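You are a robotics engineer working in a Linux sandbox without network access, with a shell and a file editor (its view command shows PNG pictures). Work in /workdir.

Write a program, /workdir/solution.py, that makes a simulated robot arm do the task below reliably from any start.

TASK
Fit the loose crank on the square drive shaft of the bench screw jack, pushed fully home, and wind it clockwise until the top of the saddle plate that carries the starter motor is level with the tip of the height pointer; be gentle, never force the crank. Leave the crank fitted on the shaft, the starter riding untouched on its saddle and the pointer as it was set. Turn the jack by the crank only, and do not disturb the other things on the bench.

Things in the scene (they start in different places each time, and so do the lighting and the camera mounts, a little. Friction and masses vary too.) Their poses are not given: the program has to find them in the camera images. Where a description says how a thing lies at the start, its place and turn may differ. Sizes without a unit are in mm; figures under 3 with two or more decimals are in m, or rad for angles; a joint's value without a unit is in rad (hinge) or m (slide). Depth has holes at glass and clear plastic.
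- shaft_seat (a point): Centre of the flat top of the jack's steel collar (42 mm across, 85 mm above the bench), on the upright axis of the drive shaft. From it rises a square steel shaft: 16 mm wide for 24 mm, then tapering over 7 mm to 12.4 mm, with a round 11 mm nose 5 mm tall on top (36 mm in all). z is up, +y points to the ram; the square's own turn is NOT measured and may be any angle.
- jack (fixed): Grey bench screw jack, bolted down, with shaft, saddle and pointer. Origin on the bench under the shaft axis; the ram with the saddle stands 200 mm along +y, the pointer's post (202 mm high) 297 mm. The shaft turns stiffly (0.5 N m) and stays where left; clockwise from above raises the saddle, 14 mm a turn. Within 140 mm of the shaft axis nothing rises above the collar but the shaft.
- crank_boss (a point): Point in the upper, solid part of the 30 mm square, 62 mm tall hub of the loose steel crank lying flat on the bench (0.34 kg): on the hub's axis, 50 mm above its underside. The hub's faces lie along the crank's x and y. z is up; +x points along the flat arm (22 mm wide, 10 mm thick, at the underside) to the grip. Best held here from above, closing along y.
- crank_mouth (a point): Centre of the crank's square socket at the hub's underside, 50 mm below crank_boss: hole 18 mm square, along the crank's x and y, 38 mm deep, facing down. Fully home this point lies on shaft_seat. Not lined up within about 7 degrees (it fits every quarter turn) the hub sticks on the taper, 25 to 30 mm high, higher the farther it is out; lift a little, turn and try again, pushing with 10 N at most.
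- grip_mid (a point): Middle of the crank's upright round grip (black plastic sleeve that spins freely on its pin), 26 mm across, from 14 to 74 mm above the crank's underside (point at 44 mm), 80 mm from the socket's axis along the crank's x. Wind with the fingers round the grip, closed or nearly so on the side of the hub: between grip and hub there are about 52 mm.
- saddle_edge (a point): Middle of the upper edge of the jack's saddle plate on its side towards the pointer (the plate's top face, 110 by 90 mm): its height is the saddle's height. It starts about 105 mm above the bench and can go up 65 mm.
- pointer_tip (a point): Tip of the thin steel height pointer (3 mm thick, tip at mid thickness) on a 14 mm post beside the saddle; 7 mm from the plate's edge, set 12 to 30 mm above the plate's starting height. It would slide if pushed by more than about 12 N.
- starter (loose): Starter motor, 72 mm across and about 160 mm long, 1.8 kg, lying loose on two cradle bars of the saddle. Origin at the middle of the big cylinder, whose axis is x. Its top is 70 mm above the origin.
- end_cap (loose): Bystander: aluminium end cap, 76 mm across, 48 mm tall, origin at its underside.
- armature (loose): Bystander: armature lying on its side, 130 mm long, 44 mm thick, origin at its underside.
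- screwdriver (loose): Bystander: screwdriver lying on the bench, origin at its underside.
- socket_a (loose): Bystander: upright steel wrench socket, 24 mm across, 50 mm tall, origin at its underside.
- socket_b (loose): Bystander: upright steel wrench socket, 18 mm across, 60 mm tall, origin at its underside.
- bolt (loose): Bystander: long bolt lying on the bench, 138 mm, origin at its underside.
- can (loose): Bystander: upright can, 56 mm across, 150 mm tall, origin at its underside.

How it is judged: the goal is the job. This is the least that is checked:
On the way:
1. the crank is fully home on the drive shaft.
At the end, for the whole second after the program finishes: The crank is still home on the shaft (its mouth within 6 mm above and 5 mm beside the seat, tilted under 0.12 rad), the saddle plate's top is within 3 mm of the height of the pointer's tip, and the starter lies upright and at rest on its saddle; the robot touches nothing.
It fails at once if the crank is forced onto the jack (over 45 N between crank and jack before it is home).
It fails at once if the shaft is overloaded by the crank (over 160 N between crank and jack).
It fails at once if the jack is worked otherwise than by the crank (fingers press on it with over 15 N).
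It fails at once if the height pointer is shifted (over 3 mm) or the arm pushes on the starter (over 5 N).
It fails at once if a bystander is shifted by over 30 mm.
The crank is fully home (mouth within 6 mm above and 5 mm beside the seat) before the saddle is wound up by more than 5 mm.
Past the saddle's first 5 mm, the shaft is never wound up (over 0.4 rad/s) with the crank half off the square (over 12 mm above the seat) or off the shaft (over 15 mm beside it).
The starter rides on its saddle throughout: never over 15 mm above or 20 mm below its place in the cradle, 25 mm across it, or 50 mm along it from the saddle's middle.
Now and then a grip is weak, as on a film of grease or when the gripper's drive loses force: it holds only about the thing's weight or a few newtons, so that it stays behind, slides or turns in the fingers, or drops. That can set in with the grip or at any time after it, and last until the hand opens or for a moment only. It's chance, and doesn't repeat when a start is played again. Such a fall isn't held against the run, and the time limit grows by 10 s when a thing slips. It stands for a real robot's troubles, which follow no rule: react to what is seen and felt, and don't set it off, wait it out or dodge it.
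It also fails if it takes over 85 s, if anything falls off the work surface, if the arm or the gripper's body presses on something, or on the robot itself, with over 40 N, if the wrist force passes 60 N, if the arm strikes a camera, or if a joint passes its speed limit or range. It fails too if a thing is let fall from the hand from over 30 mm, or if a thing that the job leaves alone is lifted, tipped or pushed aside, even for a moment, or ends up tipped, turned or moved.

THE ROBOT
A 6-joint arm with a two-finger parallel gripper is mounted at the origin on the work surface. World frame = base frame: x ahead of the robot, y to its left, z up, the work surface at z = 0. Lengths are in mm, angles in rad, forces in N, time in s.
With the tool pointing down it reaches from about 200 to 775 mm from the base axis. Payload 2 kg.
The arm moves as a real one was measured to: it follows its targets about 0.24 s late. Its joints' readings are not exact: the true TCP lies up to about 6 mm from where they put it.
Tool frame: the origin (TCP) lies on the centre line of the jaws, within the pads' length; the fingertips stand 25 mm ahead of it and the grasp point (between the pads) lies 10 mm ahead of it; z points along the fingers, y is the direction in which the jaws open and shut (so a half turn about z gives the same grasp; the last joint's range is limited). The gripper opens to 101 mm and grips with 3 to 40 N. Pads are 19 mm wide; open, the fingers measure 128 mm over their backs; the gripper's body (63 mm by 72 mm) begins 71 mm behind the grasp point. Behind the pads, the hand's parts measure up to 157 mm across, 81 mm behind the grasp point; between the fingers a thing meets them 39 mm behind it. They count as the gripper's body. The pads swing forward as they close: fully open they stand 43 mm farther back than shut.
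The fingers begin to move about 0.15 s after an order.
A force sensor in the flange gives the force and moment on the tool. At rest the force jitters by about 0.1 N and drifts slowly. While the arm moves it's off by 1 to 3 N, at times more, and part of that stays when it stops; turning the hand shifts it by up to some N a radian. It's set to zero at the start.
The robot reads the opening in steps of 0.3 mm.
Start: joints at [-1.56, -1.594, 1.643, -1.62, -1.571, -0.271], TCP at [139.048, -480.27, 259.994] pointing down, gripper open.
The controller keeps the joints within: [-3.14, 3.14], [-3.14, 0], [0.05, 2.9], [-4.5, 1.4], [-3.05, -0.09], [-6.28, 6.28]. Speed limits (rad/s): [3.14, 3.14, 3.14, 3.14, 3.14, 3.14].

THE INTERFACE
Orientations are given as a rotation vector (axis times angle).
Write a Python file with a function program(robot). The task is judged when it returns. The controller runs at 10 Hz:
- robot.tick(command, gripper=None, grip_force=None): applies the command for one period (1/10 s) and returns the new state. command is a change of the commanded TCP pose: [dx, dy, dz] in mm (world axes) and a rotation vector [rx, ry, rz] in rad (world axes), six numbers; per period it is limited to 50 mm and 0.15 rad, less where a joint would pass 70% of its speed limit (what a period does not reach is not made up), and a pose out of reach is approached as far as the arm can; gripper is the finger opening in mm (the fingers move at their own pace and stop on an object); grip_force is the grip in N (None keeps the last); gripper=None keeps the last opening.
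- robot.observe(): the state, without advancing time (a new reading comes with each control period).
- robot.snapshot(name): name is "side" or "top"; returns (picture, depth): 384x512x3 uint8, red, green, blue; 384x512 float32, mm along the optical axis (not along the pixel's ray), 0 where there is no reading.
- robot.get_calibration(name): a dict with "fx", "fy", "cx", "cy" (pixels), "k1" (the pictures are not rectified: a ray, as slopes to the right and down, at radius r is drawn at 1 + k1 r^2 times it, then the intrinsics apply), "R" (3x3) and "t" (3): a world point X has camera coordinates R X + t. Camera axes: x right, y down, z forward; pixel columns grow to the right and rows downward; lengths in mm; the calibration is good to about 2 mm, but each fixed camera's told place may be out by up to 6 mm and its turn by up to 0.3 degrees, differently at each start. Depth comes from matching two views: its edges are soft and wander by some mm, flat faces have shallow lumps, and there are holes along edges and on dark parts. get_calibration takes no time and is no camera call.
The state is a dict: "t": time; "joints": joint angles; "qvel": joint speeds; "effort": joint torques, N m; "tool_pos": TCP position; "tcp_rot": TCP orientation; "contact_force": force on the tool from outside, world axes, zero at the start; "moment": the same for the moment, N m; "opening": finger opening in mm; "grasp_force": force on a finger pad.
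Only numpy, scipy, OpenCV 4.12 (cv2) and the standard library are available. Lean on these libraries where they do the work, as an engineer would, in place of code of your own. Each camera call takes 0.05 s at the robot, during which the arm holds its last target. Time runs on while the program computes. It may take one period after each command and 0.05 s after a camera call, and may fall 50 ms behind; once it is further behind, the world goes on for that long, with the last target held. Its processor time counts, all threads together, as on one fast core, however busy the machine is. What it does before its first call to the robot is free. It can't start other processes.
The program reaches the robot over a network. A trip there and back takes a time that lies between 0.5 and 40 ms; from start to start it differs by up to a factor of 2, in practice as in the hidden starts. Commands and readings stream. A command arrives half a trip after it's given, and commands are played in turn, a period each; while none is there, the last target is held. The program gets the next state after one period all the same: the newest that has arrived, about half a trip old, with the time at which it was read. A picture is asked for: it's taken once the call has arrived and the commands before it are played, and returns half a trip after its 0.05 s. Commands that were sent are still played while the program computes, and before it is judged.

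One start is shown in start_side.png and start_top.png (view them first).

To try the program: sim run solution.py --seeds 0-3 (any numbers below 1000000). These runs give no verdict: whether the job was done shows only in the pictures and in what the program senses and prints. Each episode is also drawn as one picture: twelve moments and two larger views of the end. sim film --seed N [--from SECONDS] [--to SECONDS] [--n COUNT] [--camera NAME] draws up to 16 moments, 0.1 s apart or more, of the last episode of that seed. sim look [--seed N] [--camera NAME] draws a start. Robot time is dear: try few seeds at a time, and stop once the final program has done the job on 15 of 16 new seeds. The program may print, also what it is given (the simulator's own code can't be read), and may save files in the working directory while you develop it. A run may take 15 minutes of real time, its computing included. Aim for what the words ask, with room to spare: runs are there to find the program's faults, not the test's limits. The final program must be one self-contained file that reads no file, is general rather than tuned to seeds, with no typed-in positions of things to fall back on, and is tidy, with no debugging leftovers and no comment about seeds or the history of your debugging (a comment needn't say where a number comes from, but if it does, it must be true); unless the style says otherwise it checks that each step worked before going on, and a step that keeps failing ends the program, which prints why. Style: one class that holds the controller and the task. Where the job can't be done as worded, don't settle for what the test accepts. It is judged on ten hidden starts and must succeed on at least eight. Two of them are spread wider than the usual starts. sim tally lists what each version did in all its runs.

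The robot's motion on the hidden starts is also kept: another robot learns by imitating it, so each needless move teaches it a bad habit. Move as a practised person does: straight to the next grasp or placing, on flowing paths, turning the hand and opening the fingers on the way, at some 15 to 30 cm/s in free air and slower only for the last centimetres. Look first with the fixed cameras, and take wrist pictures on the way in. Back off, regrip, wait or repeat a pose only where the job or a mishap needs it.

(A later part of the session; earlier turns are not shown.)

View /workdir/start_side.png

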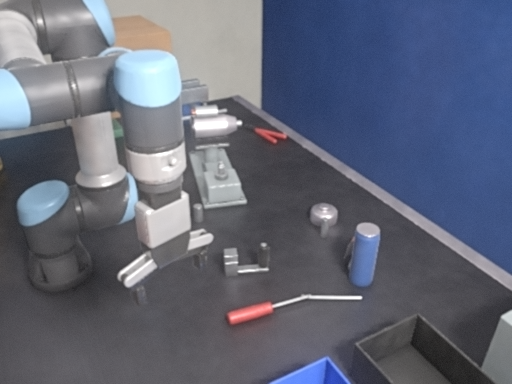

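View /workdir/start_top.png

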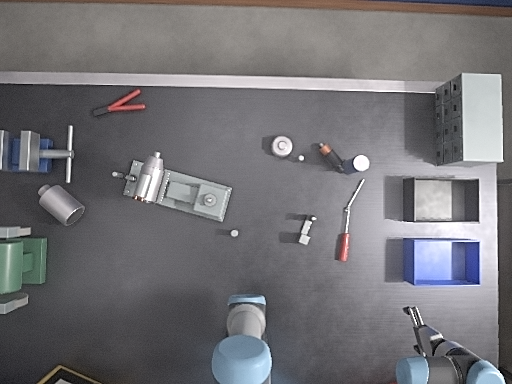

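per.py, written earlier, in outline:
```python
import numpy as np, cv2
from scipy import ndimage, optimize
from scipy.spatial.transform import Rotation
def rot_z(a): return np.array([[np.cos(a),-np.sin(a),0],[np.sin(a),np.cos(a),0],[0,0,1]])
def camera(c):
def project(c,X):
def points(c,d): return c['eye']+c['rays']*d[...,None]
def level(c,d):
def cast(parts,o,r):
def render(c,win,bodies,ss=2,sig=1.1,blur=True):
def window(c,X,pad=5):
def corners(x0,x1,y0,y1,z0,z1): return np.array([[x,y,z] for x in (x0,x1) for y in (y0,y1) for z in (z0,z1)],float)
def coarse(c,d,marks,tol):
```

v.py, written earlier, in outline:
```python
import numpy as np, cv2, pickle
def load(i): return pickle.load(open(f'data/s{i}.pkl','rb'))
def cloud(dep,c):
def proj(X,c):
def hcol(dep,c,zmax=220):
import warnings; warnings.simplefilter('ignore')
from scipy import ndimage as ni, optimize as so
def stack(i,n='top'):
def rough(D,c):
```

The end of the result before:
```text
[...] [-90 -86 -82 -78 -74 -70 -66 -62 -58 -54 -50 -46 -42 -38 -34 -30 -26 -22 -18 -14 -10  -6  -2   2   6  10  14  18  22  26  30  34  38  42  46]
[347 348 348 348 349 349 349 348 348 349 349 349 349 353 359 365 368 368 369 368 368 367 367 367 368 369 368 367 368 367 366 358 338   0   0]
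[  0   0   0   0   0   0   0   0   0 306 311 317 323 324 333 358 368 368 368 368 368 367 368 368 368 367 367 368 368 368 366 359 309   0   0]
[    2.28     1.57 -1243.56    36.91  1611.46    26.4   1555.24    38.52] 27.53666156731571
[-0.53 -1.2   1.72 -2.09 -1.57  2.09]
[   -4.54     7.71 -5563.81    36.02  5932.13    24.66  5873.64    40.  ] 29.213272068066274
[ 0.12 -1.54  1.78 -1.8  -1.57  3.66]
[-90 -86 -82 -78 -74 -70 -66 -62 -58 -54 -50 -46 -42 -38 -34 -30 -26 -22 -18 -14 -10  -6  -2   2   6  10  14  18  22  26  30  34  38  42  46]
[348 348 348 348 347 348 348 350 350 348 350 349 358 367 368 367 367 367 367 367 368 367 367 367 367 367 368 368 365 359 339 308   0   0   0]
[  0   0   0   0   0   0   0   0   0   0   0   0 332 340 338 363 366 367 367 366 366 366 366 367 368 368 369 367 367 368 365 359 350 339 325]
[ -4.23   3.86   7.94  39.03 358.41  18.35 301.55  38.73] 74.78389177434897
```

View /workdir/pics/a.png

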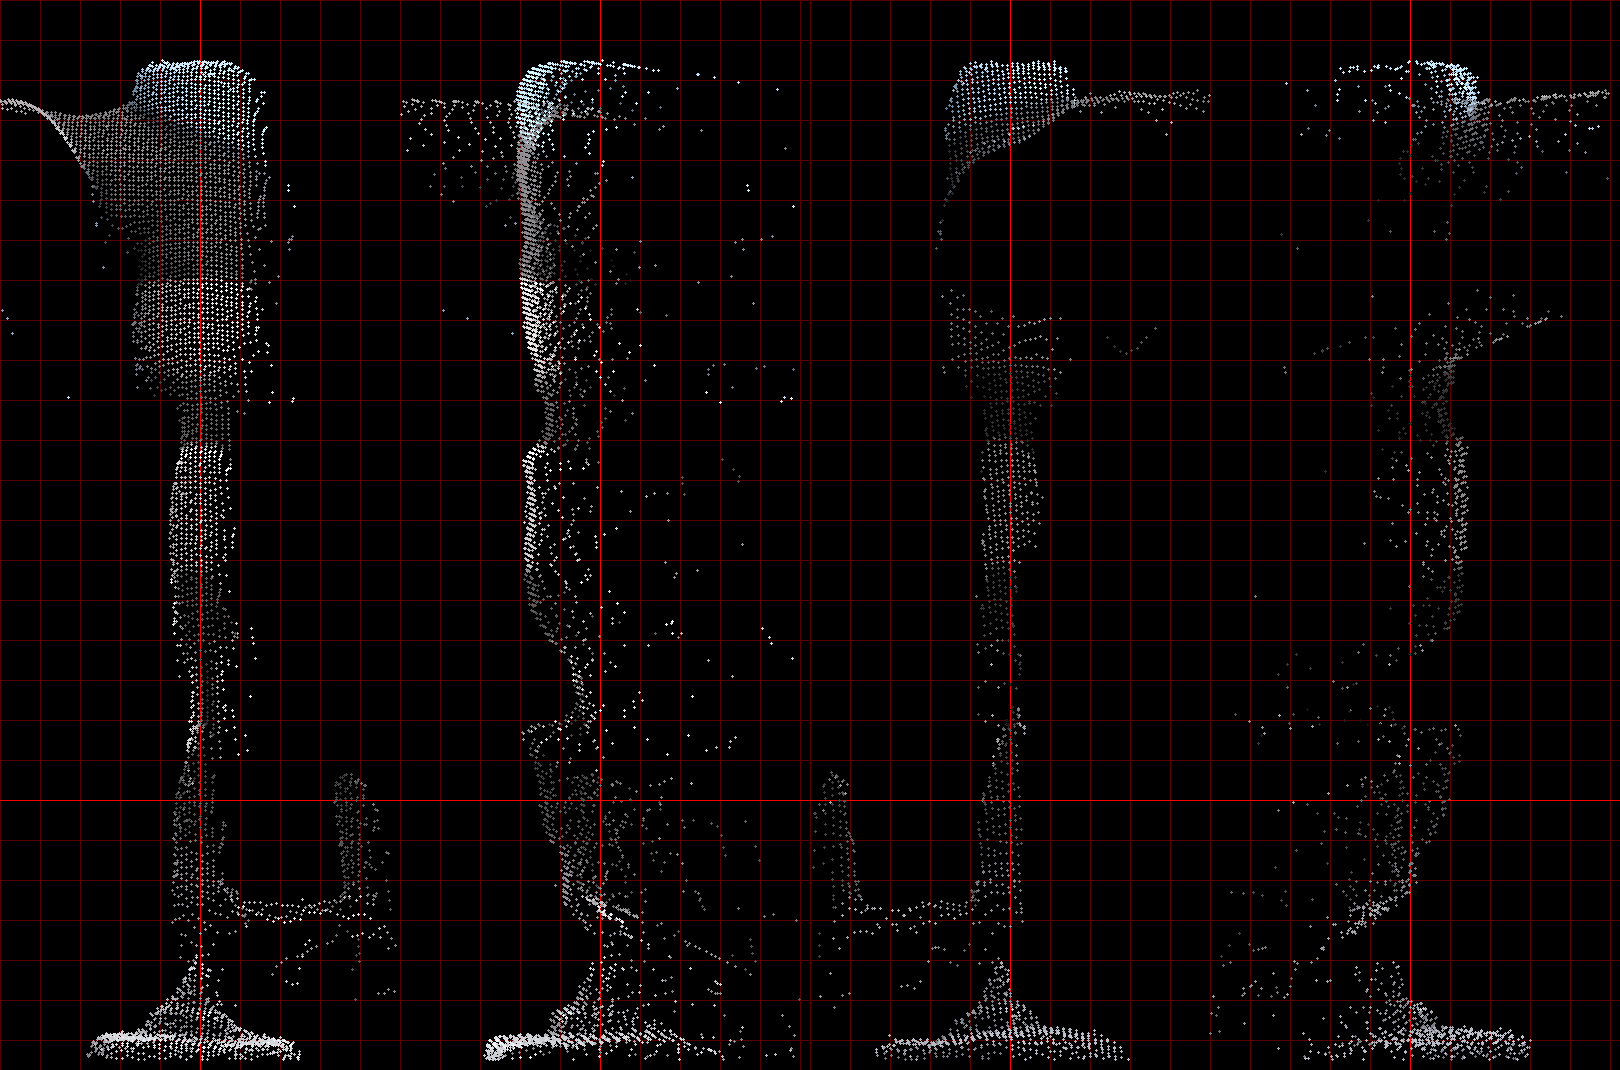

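```bash
cd /workdir; cat >> per.py <<'E'
WRIST=[('cyl',0,0,38.5,205,350),('cyl',0,0,37,350,362),('cyl',0,0,33,362,368),('rod',0,311,38.5,-110,0),('cyl',0,0,27,70,205)]
E
cat > a7.py <<'E'
from per import *
import pickle
np.set_printoptions(linewidth=220,precision=2,suppress=True)
ims=[]
def show(r): 
    im=cv2.applyColorMap(np.clip(np.nan_to_num(r)*4+128,0,255).astype(np.uint8),cv2.COLORMAP_TURBO);im[np.isnan(r)]=0
    o=np.zeros((400,400,3),np.uint8);im=cv2.resize(im,None,fx=5,fy=5,interpolation=0)[:400,:400];o[:im.shape[0],:im.shape[1]]=im;ims.append(o)
for t in ('-8.2','12.0'):
    d=pickle.load(open(f'data/e1_{t}.pkl','rb'))
    C={n:camera(d['cal'][n]) for n in d['cal']}
    for n in C: level(C[n],np.nanmean(d['pics']['start',n][1],0))
    c=C['top'];dd=np.nanmean(d['pics']['start','top'][1],0);j=coarse(c,dd,JM,14)[1:]
    def fj(c,dd,j,extra=[]):
        win=window(c,corners(-63,63,-58,130,0,121)@rot_z(j[2]).T+[*j[:2],0])
        L=(points(c,dd)[win]-[*j[:2],0])@rot_z(j[2]);m=(L[...,1]<135)&(L[...,1]>-85)&(abs(L[...,0])<85)
        g=lambda x:(render(c,win,[(JACK,np.r_[x[:2],0],rot_z(x[2]))]+extra)-dd[win])
        x,_=gn(lambda x:g(x)[m],j,np.array([1,1,.01]),15,2);show(g(x));return x
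    j=fj(c,dd,j);print('jack top',j)
    for key in ('grasp','hover'):
      for n in C:
        I,D,st=d['pics'][key,n];c=C[n];dd=np.nanmean(D,0)
        R=rot_z(st['joints'][0]);p=st['tool_pos']
        win=window(c,corners(-45,45,-45,45,340 if n=='top' else 230,370)@R.T+p)
        L=(c['eye']+c['rays'][win]*((p[2]+365-c['eye'][2])/c['rays'][win][...,2:])-p)@R
        m=np.isfinite(dd[win])&((np.hypot(L[...,0],L[...,1])<52)|(n=='side'))
        g=lambda x:(render(c,win,[(WRIST,p+x[:3],R)],3)-dd[win])
        x,e=gn(lambda x:g(x)[m],[0,0,0],np.ones(3),25,3);print(key,n,'wrist',x,e,'abs',(p+x)[:2]);show(g(x))
    c=C['side'];dd=np.nanmean(D,0)
    HAND=[('box',-9.5,9.5,-28,28,33,70),('box',-12,12,-40,40,70,230)]
    js=fj(c,dd,j,[(CRANK+HAND,p-[0,0,56],rot_z(-.4))]);print('jack side',js)
    win=window(c,corners(-15,95,-15,15,0,78)@rot_z(-.4).T+p-[0,0,56]);m=np.isfinite(dd[win])
    L=(points(c,dd)[win]-p+[0,0,56])@rot_z(-.4)
    bg=[(JACK,np.r_[js[:2],0],rot_z(js[2]))]
    hand=render(c,win,[(HAND,p-[0,0,56],rot_z(-.4))],1,blur=False)<render(c,win,[],1,blur=False)
    m&=~ndimage.binary_dilation(hand,np.ones((3,15)))
    g=lambda x:(render(c,win,bg+[(CRANK+HAND,x[:3],rot_z(-.4))],3)-dd[win])
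    x,e=gn(lambda x:g(x)[m],p-[0,0,56],np.ones(3),25,3);print('crank side',x,e,'rel',x[:2]-js[:2]);show(np.where(m,g(x),np.nan))
    ims.append(ims[-1]*0)
cv2.imwrite('pics/a.png',np.vstack([np.hstack(ims[i:i+4]) for i in range(0,16,4)]))
E
python3 -W ignore a7.py
```

View /workdir/pics/a.png

```text
jack top [504.36 -60.61   5.98]
grasp top wrist [3.98 4.47 0.44] 16.41860750390082 abs [ 432.53 -278.19]
grasp side wrist [1.02 1.8  0.1 ] 633.4907268463646 abs [ 429.57 -280.86]
hover top wrist [2.13 0.78 0.29] 26.822385123471616 abs [506.29 -59.87]
hover side wrist [0.21 0.46 0.83] 551.5197372066721 abs [504.38 -60.19]
jack side [500.2  -61.52   5.99]
crank side [503.23 -57.54 128.81] 37.818363724884215 rel [3.04 3.99]
jack top [474.76 189.95   0.27]
grasp top wrist [-4.87  6.64  0.29] 32.62323357914517 abs [ 576.58 -176.76]
grasp side wrist [5.66 7.89 2.17] 430.7181787535603 abs [ 587.11 -175.51]
hover top wrist [-4.85  2.99 -0.08] 37.89723794502397 abs [469.37 193.05]
hover side wrist [2.86 7.63 2.45] 733.0060747794901 abs [477.07 197.7 ]
jack side [482.23 195.35   0.28]
crank side [484.2  203.93 128.82] 33.624420978593456 rel [1.98 8.58]
```

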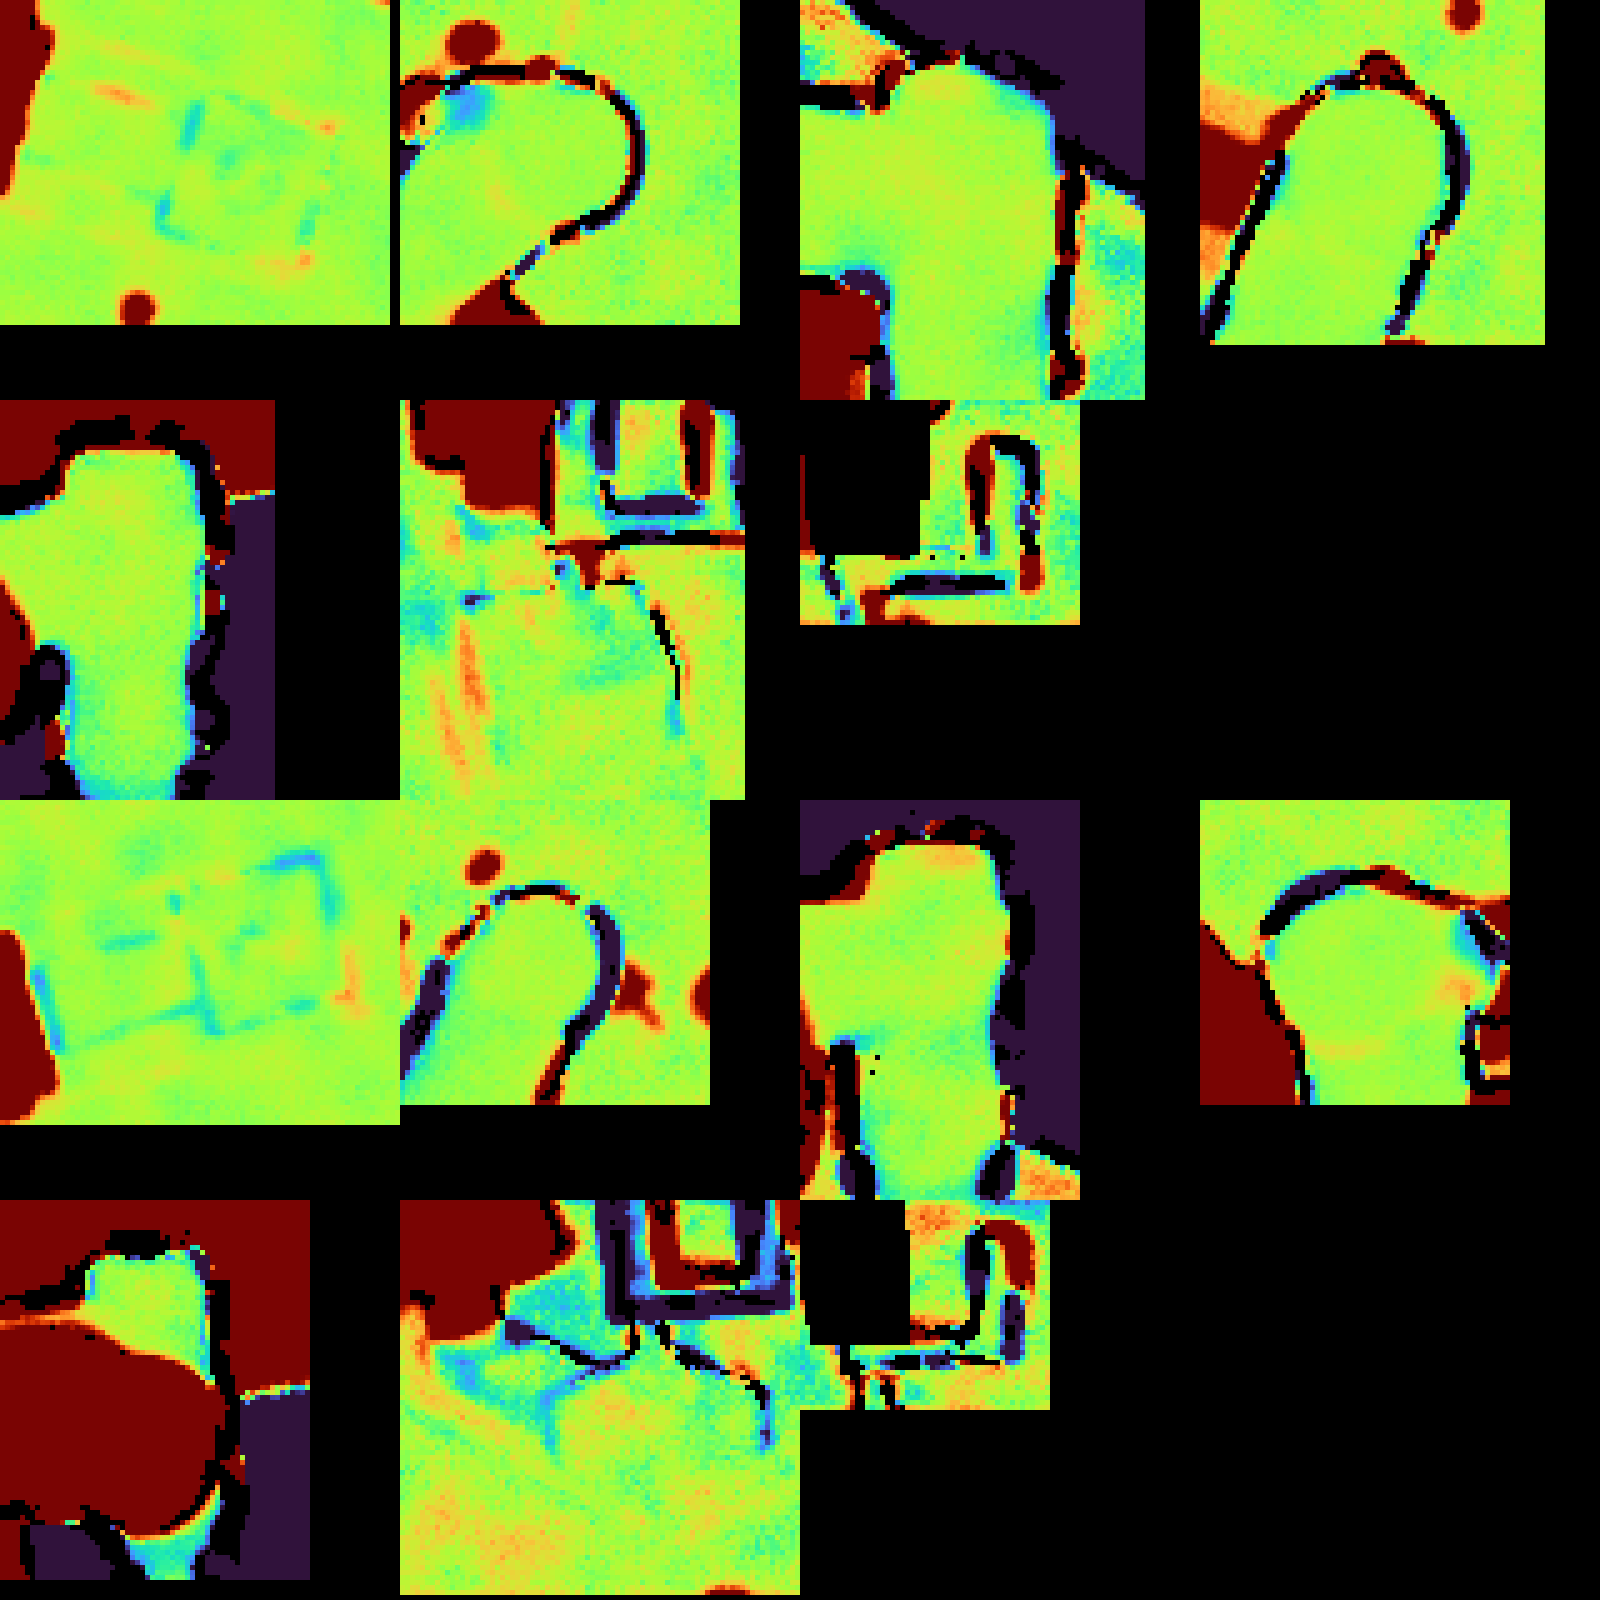

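```bash
cd /workdir; cat > a8.py <<'E'
from per import *
import pickle
from v import stack
np.set_printoptions(linewidth=220,precision=2,suppress=True)
ims=[];i2=[]
for t in ('-8.2','12.0'):
    d=pickle.load(open(f'data/e1_{t}.pkl','rb'))
    c=camera(d['cal']['top']);level(c,np.nanmean(d['pics']['start','top'][1],0))
    for key in ('grasp','hover'):
        I,D,st=d['pics'][key,'top'];p=st['tool_pos']
        y,x=np.meshgrid(np.arange(50,-50,-.25),np.arange(50,-50,-.25))
        uv=project(c,np.dstack([x,y,0*x+366])+p).astype(np.float32)
        im=cv2.remap(I[...,::-1].copy(),uv[...,0],uv[...,1],cv2.INTER_CUBIC)
        b=np.clip((im[...,0].astype(int)-im[...,2])*3+30,0,255).astype(np.uint8);i2.append(np.dstack([b]*3))
        im[::40,::4]=im[::4,::40]=(0,0,255);ims.append(im)
cv2.imwrite('pics/a.png',np.vstack([np.hstack(ims),np.hstack(i2)]))
for i in range(6):
    I,D,c=stack(i);c=camera(c);dd=np.nanmean(D,0);level(c,dd);j=coarse(c,dd,JM,14)[1:]
    win=window(c,corners(-63,63,-58,130,0,121)@rot_z(j[2]).T+[*j[:2],0])
    L=(points(c,dd)[win]-[*j[:2],0])@rot_z(j[2]);m=(L[...,1]<135)&(L[...,1]>-85)&(abs(L[...,0])<85)
    j,_=gn(lambda x:(render(c,win,[(JACK,np.r_[x[:2],0],rot_z(x[2]))])-dd[win])[m],j,np.array([1,1,.01]),15,4)
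    y,x=np.meshgrid(np.arange(280,315,.25),np.arange(-20,20,.25))
    uv=project(c,np.dstack([x,y,0*x+202])@rot_z(j[2]).T+[*j[:2],0]).astype(np.float32)
    im=cv2.remap(I[...,1].astype(np.float32),uv[...,0],uv[...,1],cv2.INTER_CUBIC)
    r=-ndimage.gaussian_laplace(im,18,mode='nearest');k=r.argmax();print(i,j,'post',x.flat[k],y.flat[k])
E
python3 -W ignore a8.py
```

View /workdir/pics/a.png

```text
0 [503.95 -61.06   5.98] post -3.5 297.75
1 [474.68 189.55   0.27] post -2.25 297.75
2 [608.55  21.22   6.04] post 0.0 297.5
3 [557.7   -6.86   0.05] post -0.75 296.5
4 [566.86  23.95   6.02] post -1.25 296.0
5 [518.46 156.65   6.16] post 1.25 295.75
```

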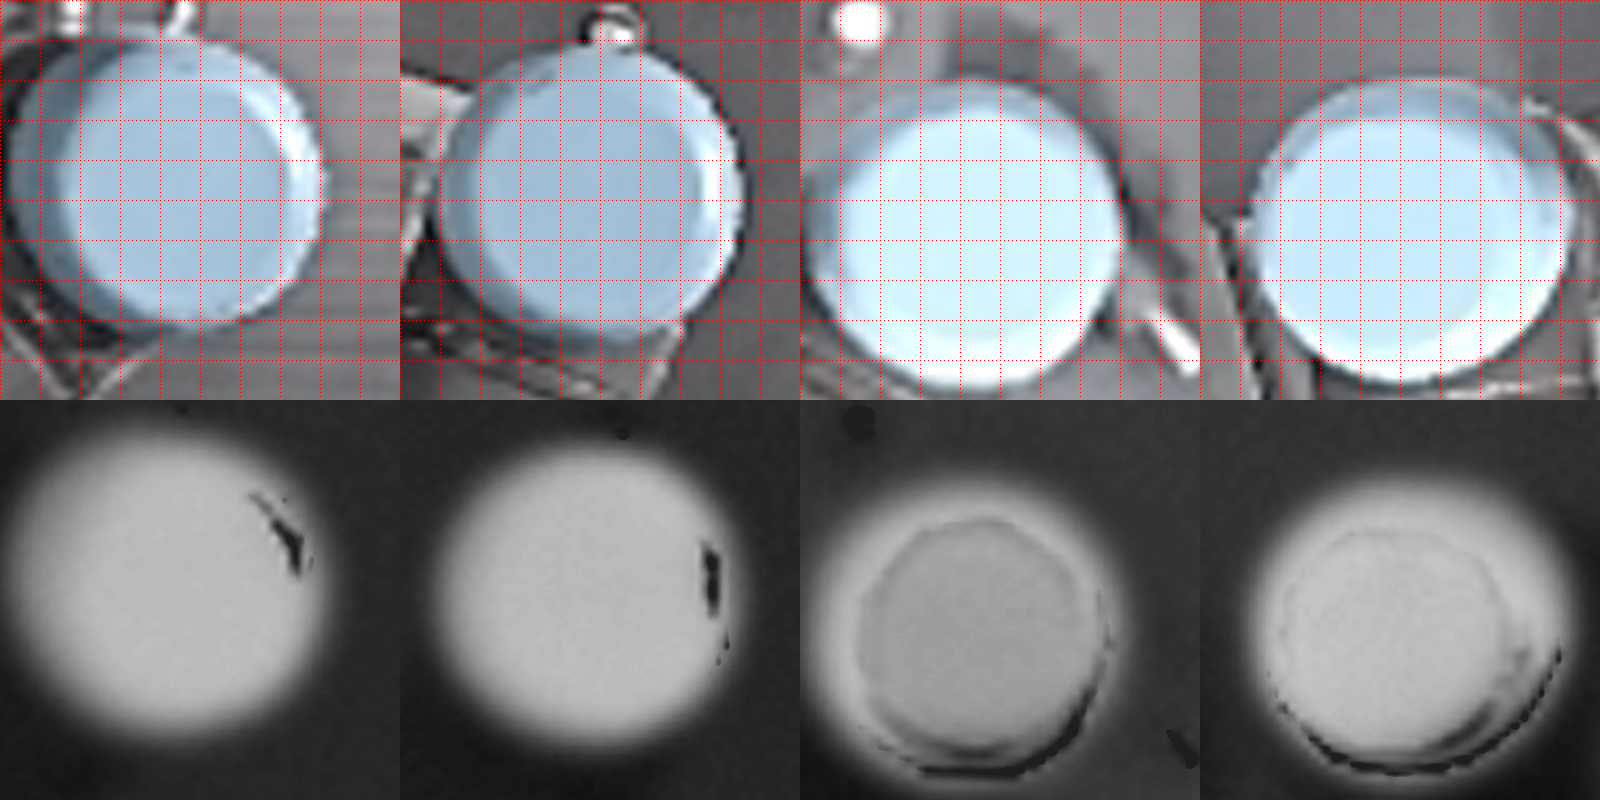

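```bash
cd /workdir; cat >> per.py <<'E'
def fitjack(c,dd):
    j=coarse(c,dd,JM,14)[1:]
    win=window(c,corners(-63,63,-58,130,0,121)@rot_z(j[2]).T+[*j[:2],0])
    L=(points(c,dd)[win]-[*j[:2],0])@rot_z(j[2]);m=(L[...,1]<135)&(L[...,1]>-85)&(abs(L[...,0])<85)
    j,_=gn(lambda x:(render(c,win,[(JACK,np.r_[x[:2],0],rot_z(x[2]))])-dd[win])[m],j,np.array([1,1,.01]),15,6)
    return j
E
cat > a9.py <<'E'
from per import *
import pickle
from v import stack
np.set_printoptions(linewidth=220,precision=2,suppress=True)
for t in ('-8.2','12.0'):
    d=pickle.load(open(f'data/e1_{t}.pkl','rb'));U=np.array([l[0][:3] for l in d['log'][:33]]);Y=np.array([l[1]['tool_pos'] for l in d['log'][:33]])
    print([round(l[1]['t'],3) for l in d['log'][:10]])
    A=np.stack([U[3-k:33-k]-Y[2:32] for k in range(4)],-1).reshape(-1,4);b=(Y[3:]-Y[2:32]).ravel();w=np.linalg.lstsq(A,b,rcond=None);print(w[0],np.sqrt(w[1]/90))
ims=[]
def show(r): 
    im=cv2.applyColorMap(np.clip(np.nan_to_num(r)*8+128,0,255).astype(np.uint8),cv2.COLORMAP_TURBO);im[np.isnan(r)]=0
    o=np.zeros((400,300,3),np.uint8);im=cv2.resize(im,None,fx=5,fy=5,interpolation=0)[:400,:300];o[:im.shape[0],:im.shape[1]]=im;ims.append(o)
for i in range(6):
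    I,D,c=stack(i);c=camera(c);dd=np.nanmean(D,0);level(c,dd);j=fitjack(c,dd);R=rot_z(j[2]);o=np.r_[j[:2],0]
    win=window(c,corners(-55,110,150,245,105,200)@R.T+o)
    L=(points(c,dd)[win]-o)@R;m=(L[...,0]<45)&(L[...,1]>140)&(L[...,1]<260)
    def sm(x): return [('rod',200+x[0],x[1],36,x[2],50),('rod',200+x[0],x[1]+70-x[3],x[3],x[4],x[5]),('box',-55,55,155+x[0],245,x[6]-8,x[6])]
    g=lambda x:render(c,win,[(JACK+sm(x),o,R)],3)-dd[win]
    x,e=gn(lambda x:g(x)[m],[0,157,-55,19,-42,32,105],np.ones(7),20,2);print(i,x,e);show(g(x))
cv2.imwrite('pics/a.png',np.hstack(ims))
E
python3 -W ignore a9.py
```

View /workdir/pics/a.png

```text
[1.35, 1.45, 1.55, 1.65, 1.75, 1.85, 1.95, 2.05, 2.15, 2.25]
[ 0.3  -0.93  1.78 -0.84] [0.24]
[1.342, 1.442, 1.542, 1.642, 1.742, 1.842, 1.942, 2.042, 2.142, 2.242]
[ 0.68 -2.2   3.23 -1.52] [0.42]
0 [  0.17 157.11 -56.84  19.71 -43.4   27.88 107.53] 9.117805506006343
1 [  0.37 155.69 -64.74  20.82 -50.99  21.74 108.48] 8.54504773858139
2 [  0.25 155.46 -58.42  21.05 -44.95  23.76 106.2 ] 6.27146174969148
3 [ -0.24 154.92 -59.54  20.07 -52.2   17.86 103.06] 23.149496098636156
4 [  0.69 156.5  -59.13  19.89 -43.73  24.89 106.67] 7.1124070991408015
5 [  1.73 154.68 -65.43  20.79 -50.5   16.39 105.01] 7.4436745706920515
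```

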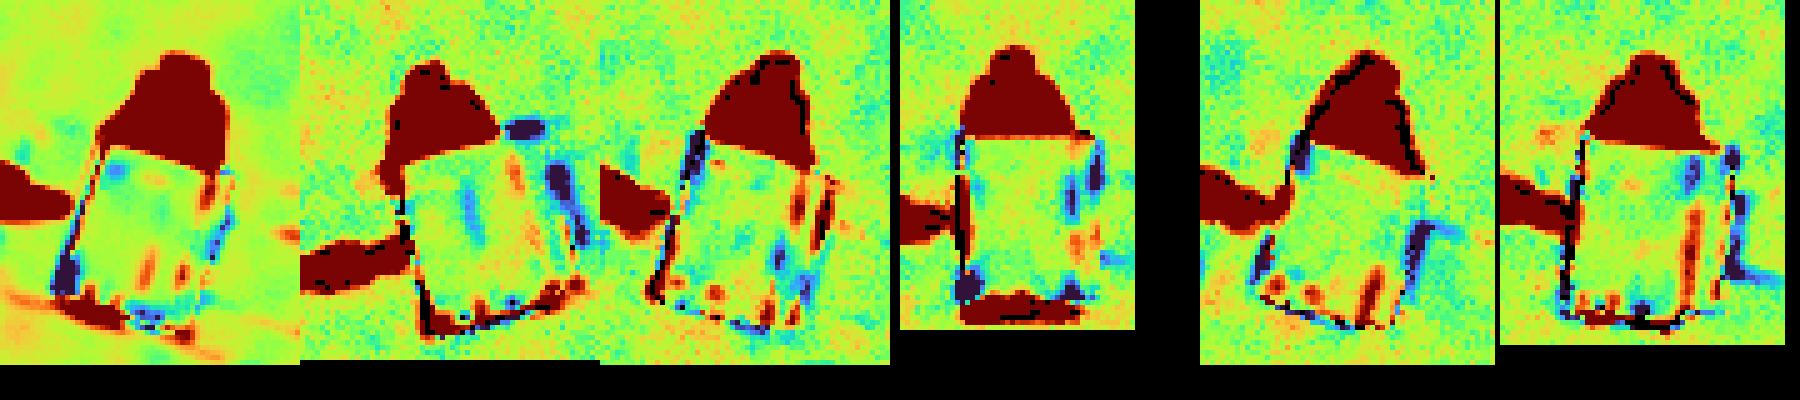

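```bash
cd /workdir; cat >> per.py <<'E'
def raw(c,rays,bodies):
    d=np.inf
    for parts,p,R in bodies: d=np.minimum(d,cast(parts,((c['eye']-p)@R).tolist(),np.ascontiguousarray(np.moveaxis(rays@R,-1,0),np.float32)))
    return d
def fit(c,dd,box,model,x0,step,sig=1.1,ss=3,rounds=2):
    win=window(c,box,8);obs=dd[win];h,w=obs.shape;rays=cv2.resize(c['rays'][win],(w*ss,h*ss));x=np.array(x0,float);step=np.array(step,float)
    inner=np.zeros((h,w),bool);inner[4:-4,4:-4]=1
    for grow in (5,3,3)[:rounds]:
        own=np.isfinite(raw(c,c['rays'][win],model(x)));near=ndimage.distance_transform_edt(~own)<=grow
        fill=lambda m:obs[tuple(ndimage.distance_transform_edt(m,return_distances=False,return_indices=True))]
        bg=fill(near|np.isnan(obs))
        floor=-c['eye'][2]/c['rays'][win][...,2]
        rel=(obs/floor)[tuple(ndimage.distance_transform_edt(near|np.isnan(obs),return_distances=False,return_indices=True))]*floor
        bg=cv2.resize(rel,(w*ss,h*ss))
        def draw(x):
            d=raw(c,rays,model(x));return cv2.GaussianBlur(cv2.resize(np.where(np.isfinite(d),d,bg),(w,h),interpolation=cv2.INTER_AREA),(0,0),sig)
        gr=np.maximum(np.hypot(*np.gradient(draw(x))),np.hypot(*np.gradient(fill(np.isnan(obs)))))
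        s=np.hypot(3,.5*gr);m=near&np.isfinite(obs)&inner
        f=lambda x:((draw(x)-obs)/s)[m]
        r=optimize.least_squares(f,x,lambda x:np.stack([(f(x+e/2)-f(x-e/2))/e.sum() for e in np.diag(step)],1),x_scale=step,loss='cauchy',f_scale=1.5,max_nfev=12);x=r.x
    return x,r.cost/m.sum(),np.where(m,(draw(x)-obs)/s,np.nan)
E
cat > a10.py <<'E'
from per import *
import pickle
np.set_printoptions(linewidth=220,precision=2,suppress=True)
ims=[]
def show(r): 
    im=cv2.applyColorMap(np.clip(np.nan_to_num(r)*25+128,0,255).astype(np.uint8),cv2.COLORMAP_TURBO);im[np.isnan(r)]=0
    o=np.zeros((400,300,3),np.uint8);im=cv2.resize(im,None,fx=4,fy=4,interpolation=0)[:400,:300];o[:im.shape[0],:im.shape[1]]=im;ims.append(o)
for t in ('-8.2','12.0'):
    d=pickle.load(open(f'data/e1_{t}.pkl','rb'))
    C={n:camera(d['cal'][n]) for n in d['cal']}
    for n in C: level(C[n],np.nanmean(d['pics']['start',n][1],0))
    j=fitjack(C['top'],np.nanmean(d['pics']['start','top'][1],0));c=C['side']
    for key in ('start','grasp','touch','hover'):
        I,D,st=d['pics'][key,'side'];dd=np.nanmean(D,0).astype(float)
        M=Rotation.from_rotvec(st['tcp_rot']).as_matrix();R=rot_z(np.arctan2(M[1,0],M[0,0]));p=st['tool_pos']
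        hm=lambda x:[([('box',-x[2],x[2],-x[3],x[3],x[4],x[5]),('cyl',0,0,x[6],170,210),('cyl',0,0,x[7],x[8],300),('box',-x[9],x[9],-x[10],x[10],x[11],130)],p+[*x[:2],0],R)]
        x,e,r=fit(c,dd,corners(-25,25,-40,40,90,240)@R.T+p,hm,[0,0,18,37,120,178,27,37,205,14,33,85],np.ones(12),rounds=3);print(key,x,e);show(r)
    HAND=hm(x)[0][0]+[('box',-11,11,-38,38,35,90),('box',-9.5,9.5,-27,27,-10,40)]
    hp=p+[*x[:2],0];Rc=rot_z(-.4)
    for sig in (1.1,1.3,1.5):
      js,e,r=fit(c,dd,corners(-63,63,-58,50,0,75)@rot_z(j[2]).T+[*j[:2],0],lambda x:[(JACK,np.r_[x,0],rot_z(j[2])),(CRANK,hp-[0,0,56],Rc)],j[:2],[1,1],sig,rounds=3);print('jack',js,e,'hand rel',hp[:2]-js)
      k,e,r2=fit(c,dd,corners(-15,93,-15,15,0,70)@Rc.T+hp-[0,0,56],lambda x:[(JACK,np.r_[js,0],rot_z(j[2])),(HAND,hp,R),(CRANK,hp-[0,0,56]+Rc@x[:3],Rc@Rotation.from_rotvec([0,x[3],0]).as_matrix())],[0,0,0,0],[1,1,1,.02],sig);print('crank',k,e)
    show(r);show(r2)
cv2.imwrite('pics/a.png',np.vstack([np.hstack(ims[i:i+6]) for i in (0,6)]))
E
python3 -W ignore a10.py
```

View /workdir/pics/a.png

```text
start [  2.72   2.26  19.02  34.54 115.19 174.95  26.05  38.18 208.3   16.55  32.69  72.56] 0.3251056101830883
grasp [  1.87   0.61  18.17  36.06 117.99 175.85  24.43  37.13 213.34  14.03  32.09  69.05] 0.3208855156953477
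touch [  1.4    1.15  17.15  36.04 109.67 176.98  21.73  36.97 207.31  13.76  30.23  73.93] 0.33557788431591606
hover [  0.94   0.74  16.13  36.11 119.09 177.17  23.83  36.63 211.7   14.85  34.22  78.24] 0.34091260523942063
jack [498.85 -61.14] 0.29769353863484754 hand rel [6.26 1.23]
crank [-1.12  0.43 -4.53 -0.03] 0.5669908229833468
jack [498.86 -61.22] 0.278024403140874 hand rel [6.25 1.31]
crank [-1.03 -0.44 -4.37 -0.04] 0.5642922525045101
jack [498.88 -61.23] 0.2718112575835839 hand rel [6.23 1.31]
crank [-1.39 -0.75 -3.4  -0.03] 0.6031462921739994
start [  3.7    6.88  19.75  33.92 121.93 179.46  24.6   37.69 210.12  16.12  34.3   75.24] 0.32154939256618403
grasp [  7.32   8.57  17.97  35.39 113.56 173.41  27.55  39.4  214.8   14.25  31.68  58.22] 0.30604322302839243
touch [  7.64   8.08  18.55  35.71 106.76 181.55  22.91  34.9  203.93  13.97  31.99  78.53] 2.2217704133135685
hover [  6.65   8.97  18.61  35.89 124.87 189.49  19.29  33.95 203.39  15.4   33.82  78.63] 2.0753527842992394
jack [482.03 195.17] 0.3412383612566678 hand rel [-1.16  3.87]
crank [ 1.31  4.55 -0.5   0.03] 0.3623087186333188
jack [481.87 195.17] 0.32833804352128726 hand rel [-1.01  3.87]
crank [ 1.64  3.02 -0.12  0.02] 0.32986407901120424
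jack [481.87 195.15] 0.3346733734946124 hand rel [-1.    3.89]
crank [1.04 0.03 1.98 0.04] 0.3806951641327105
```

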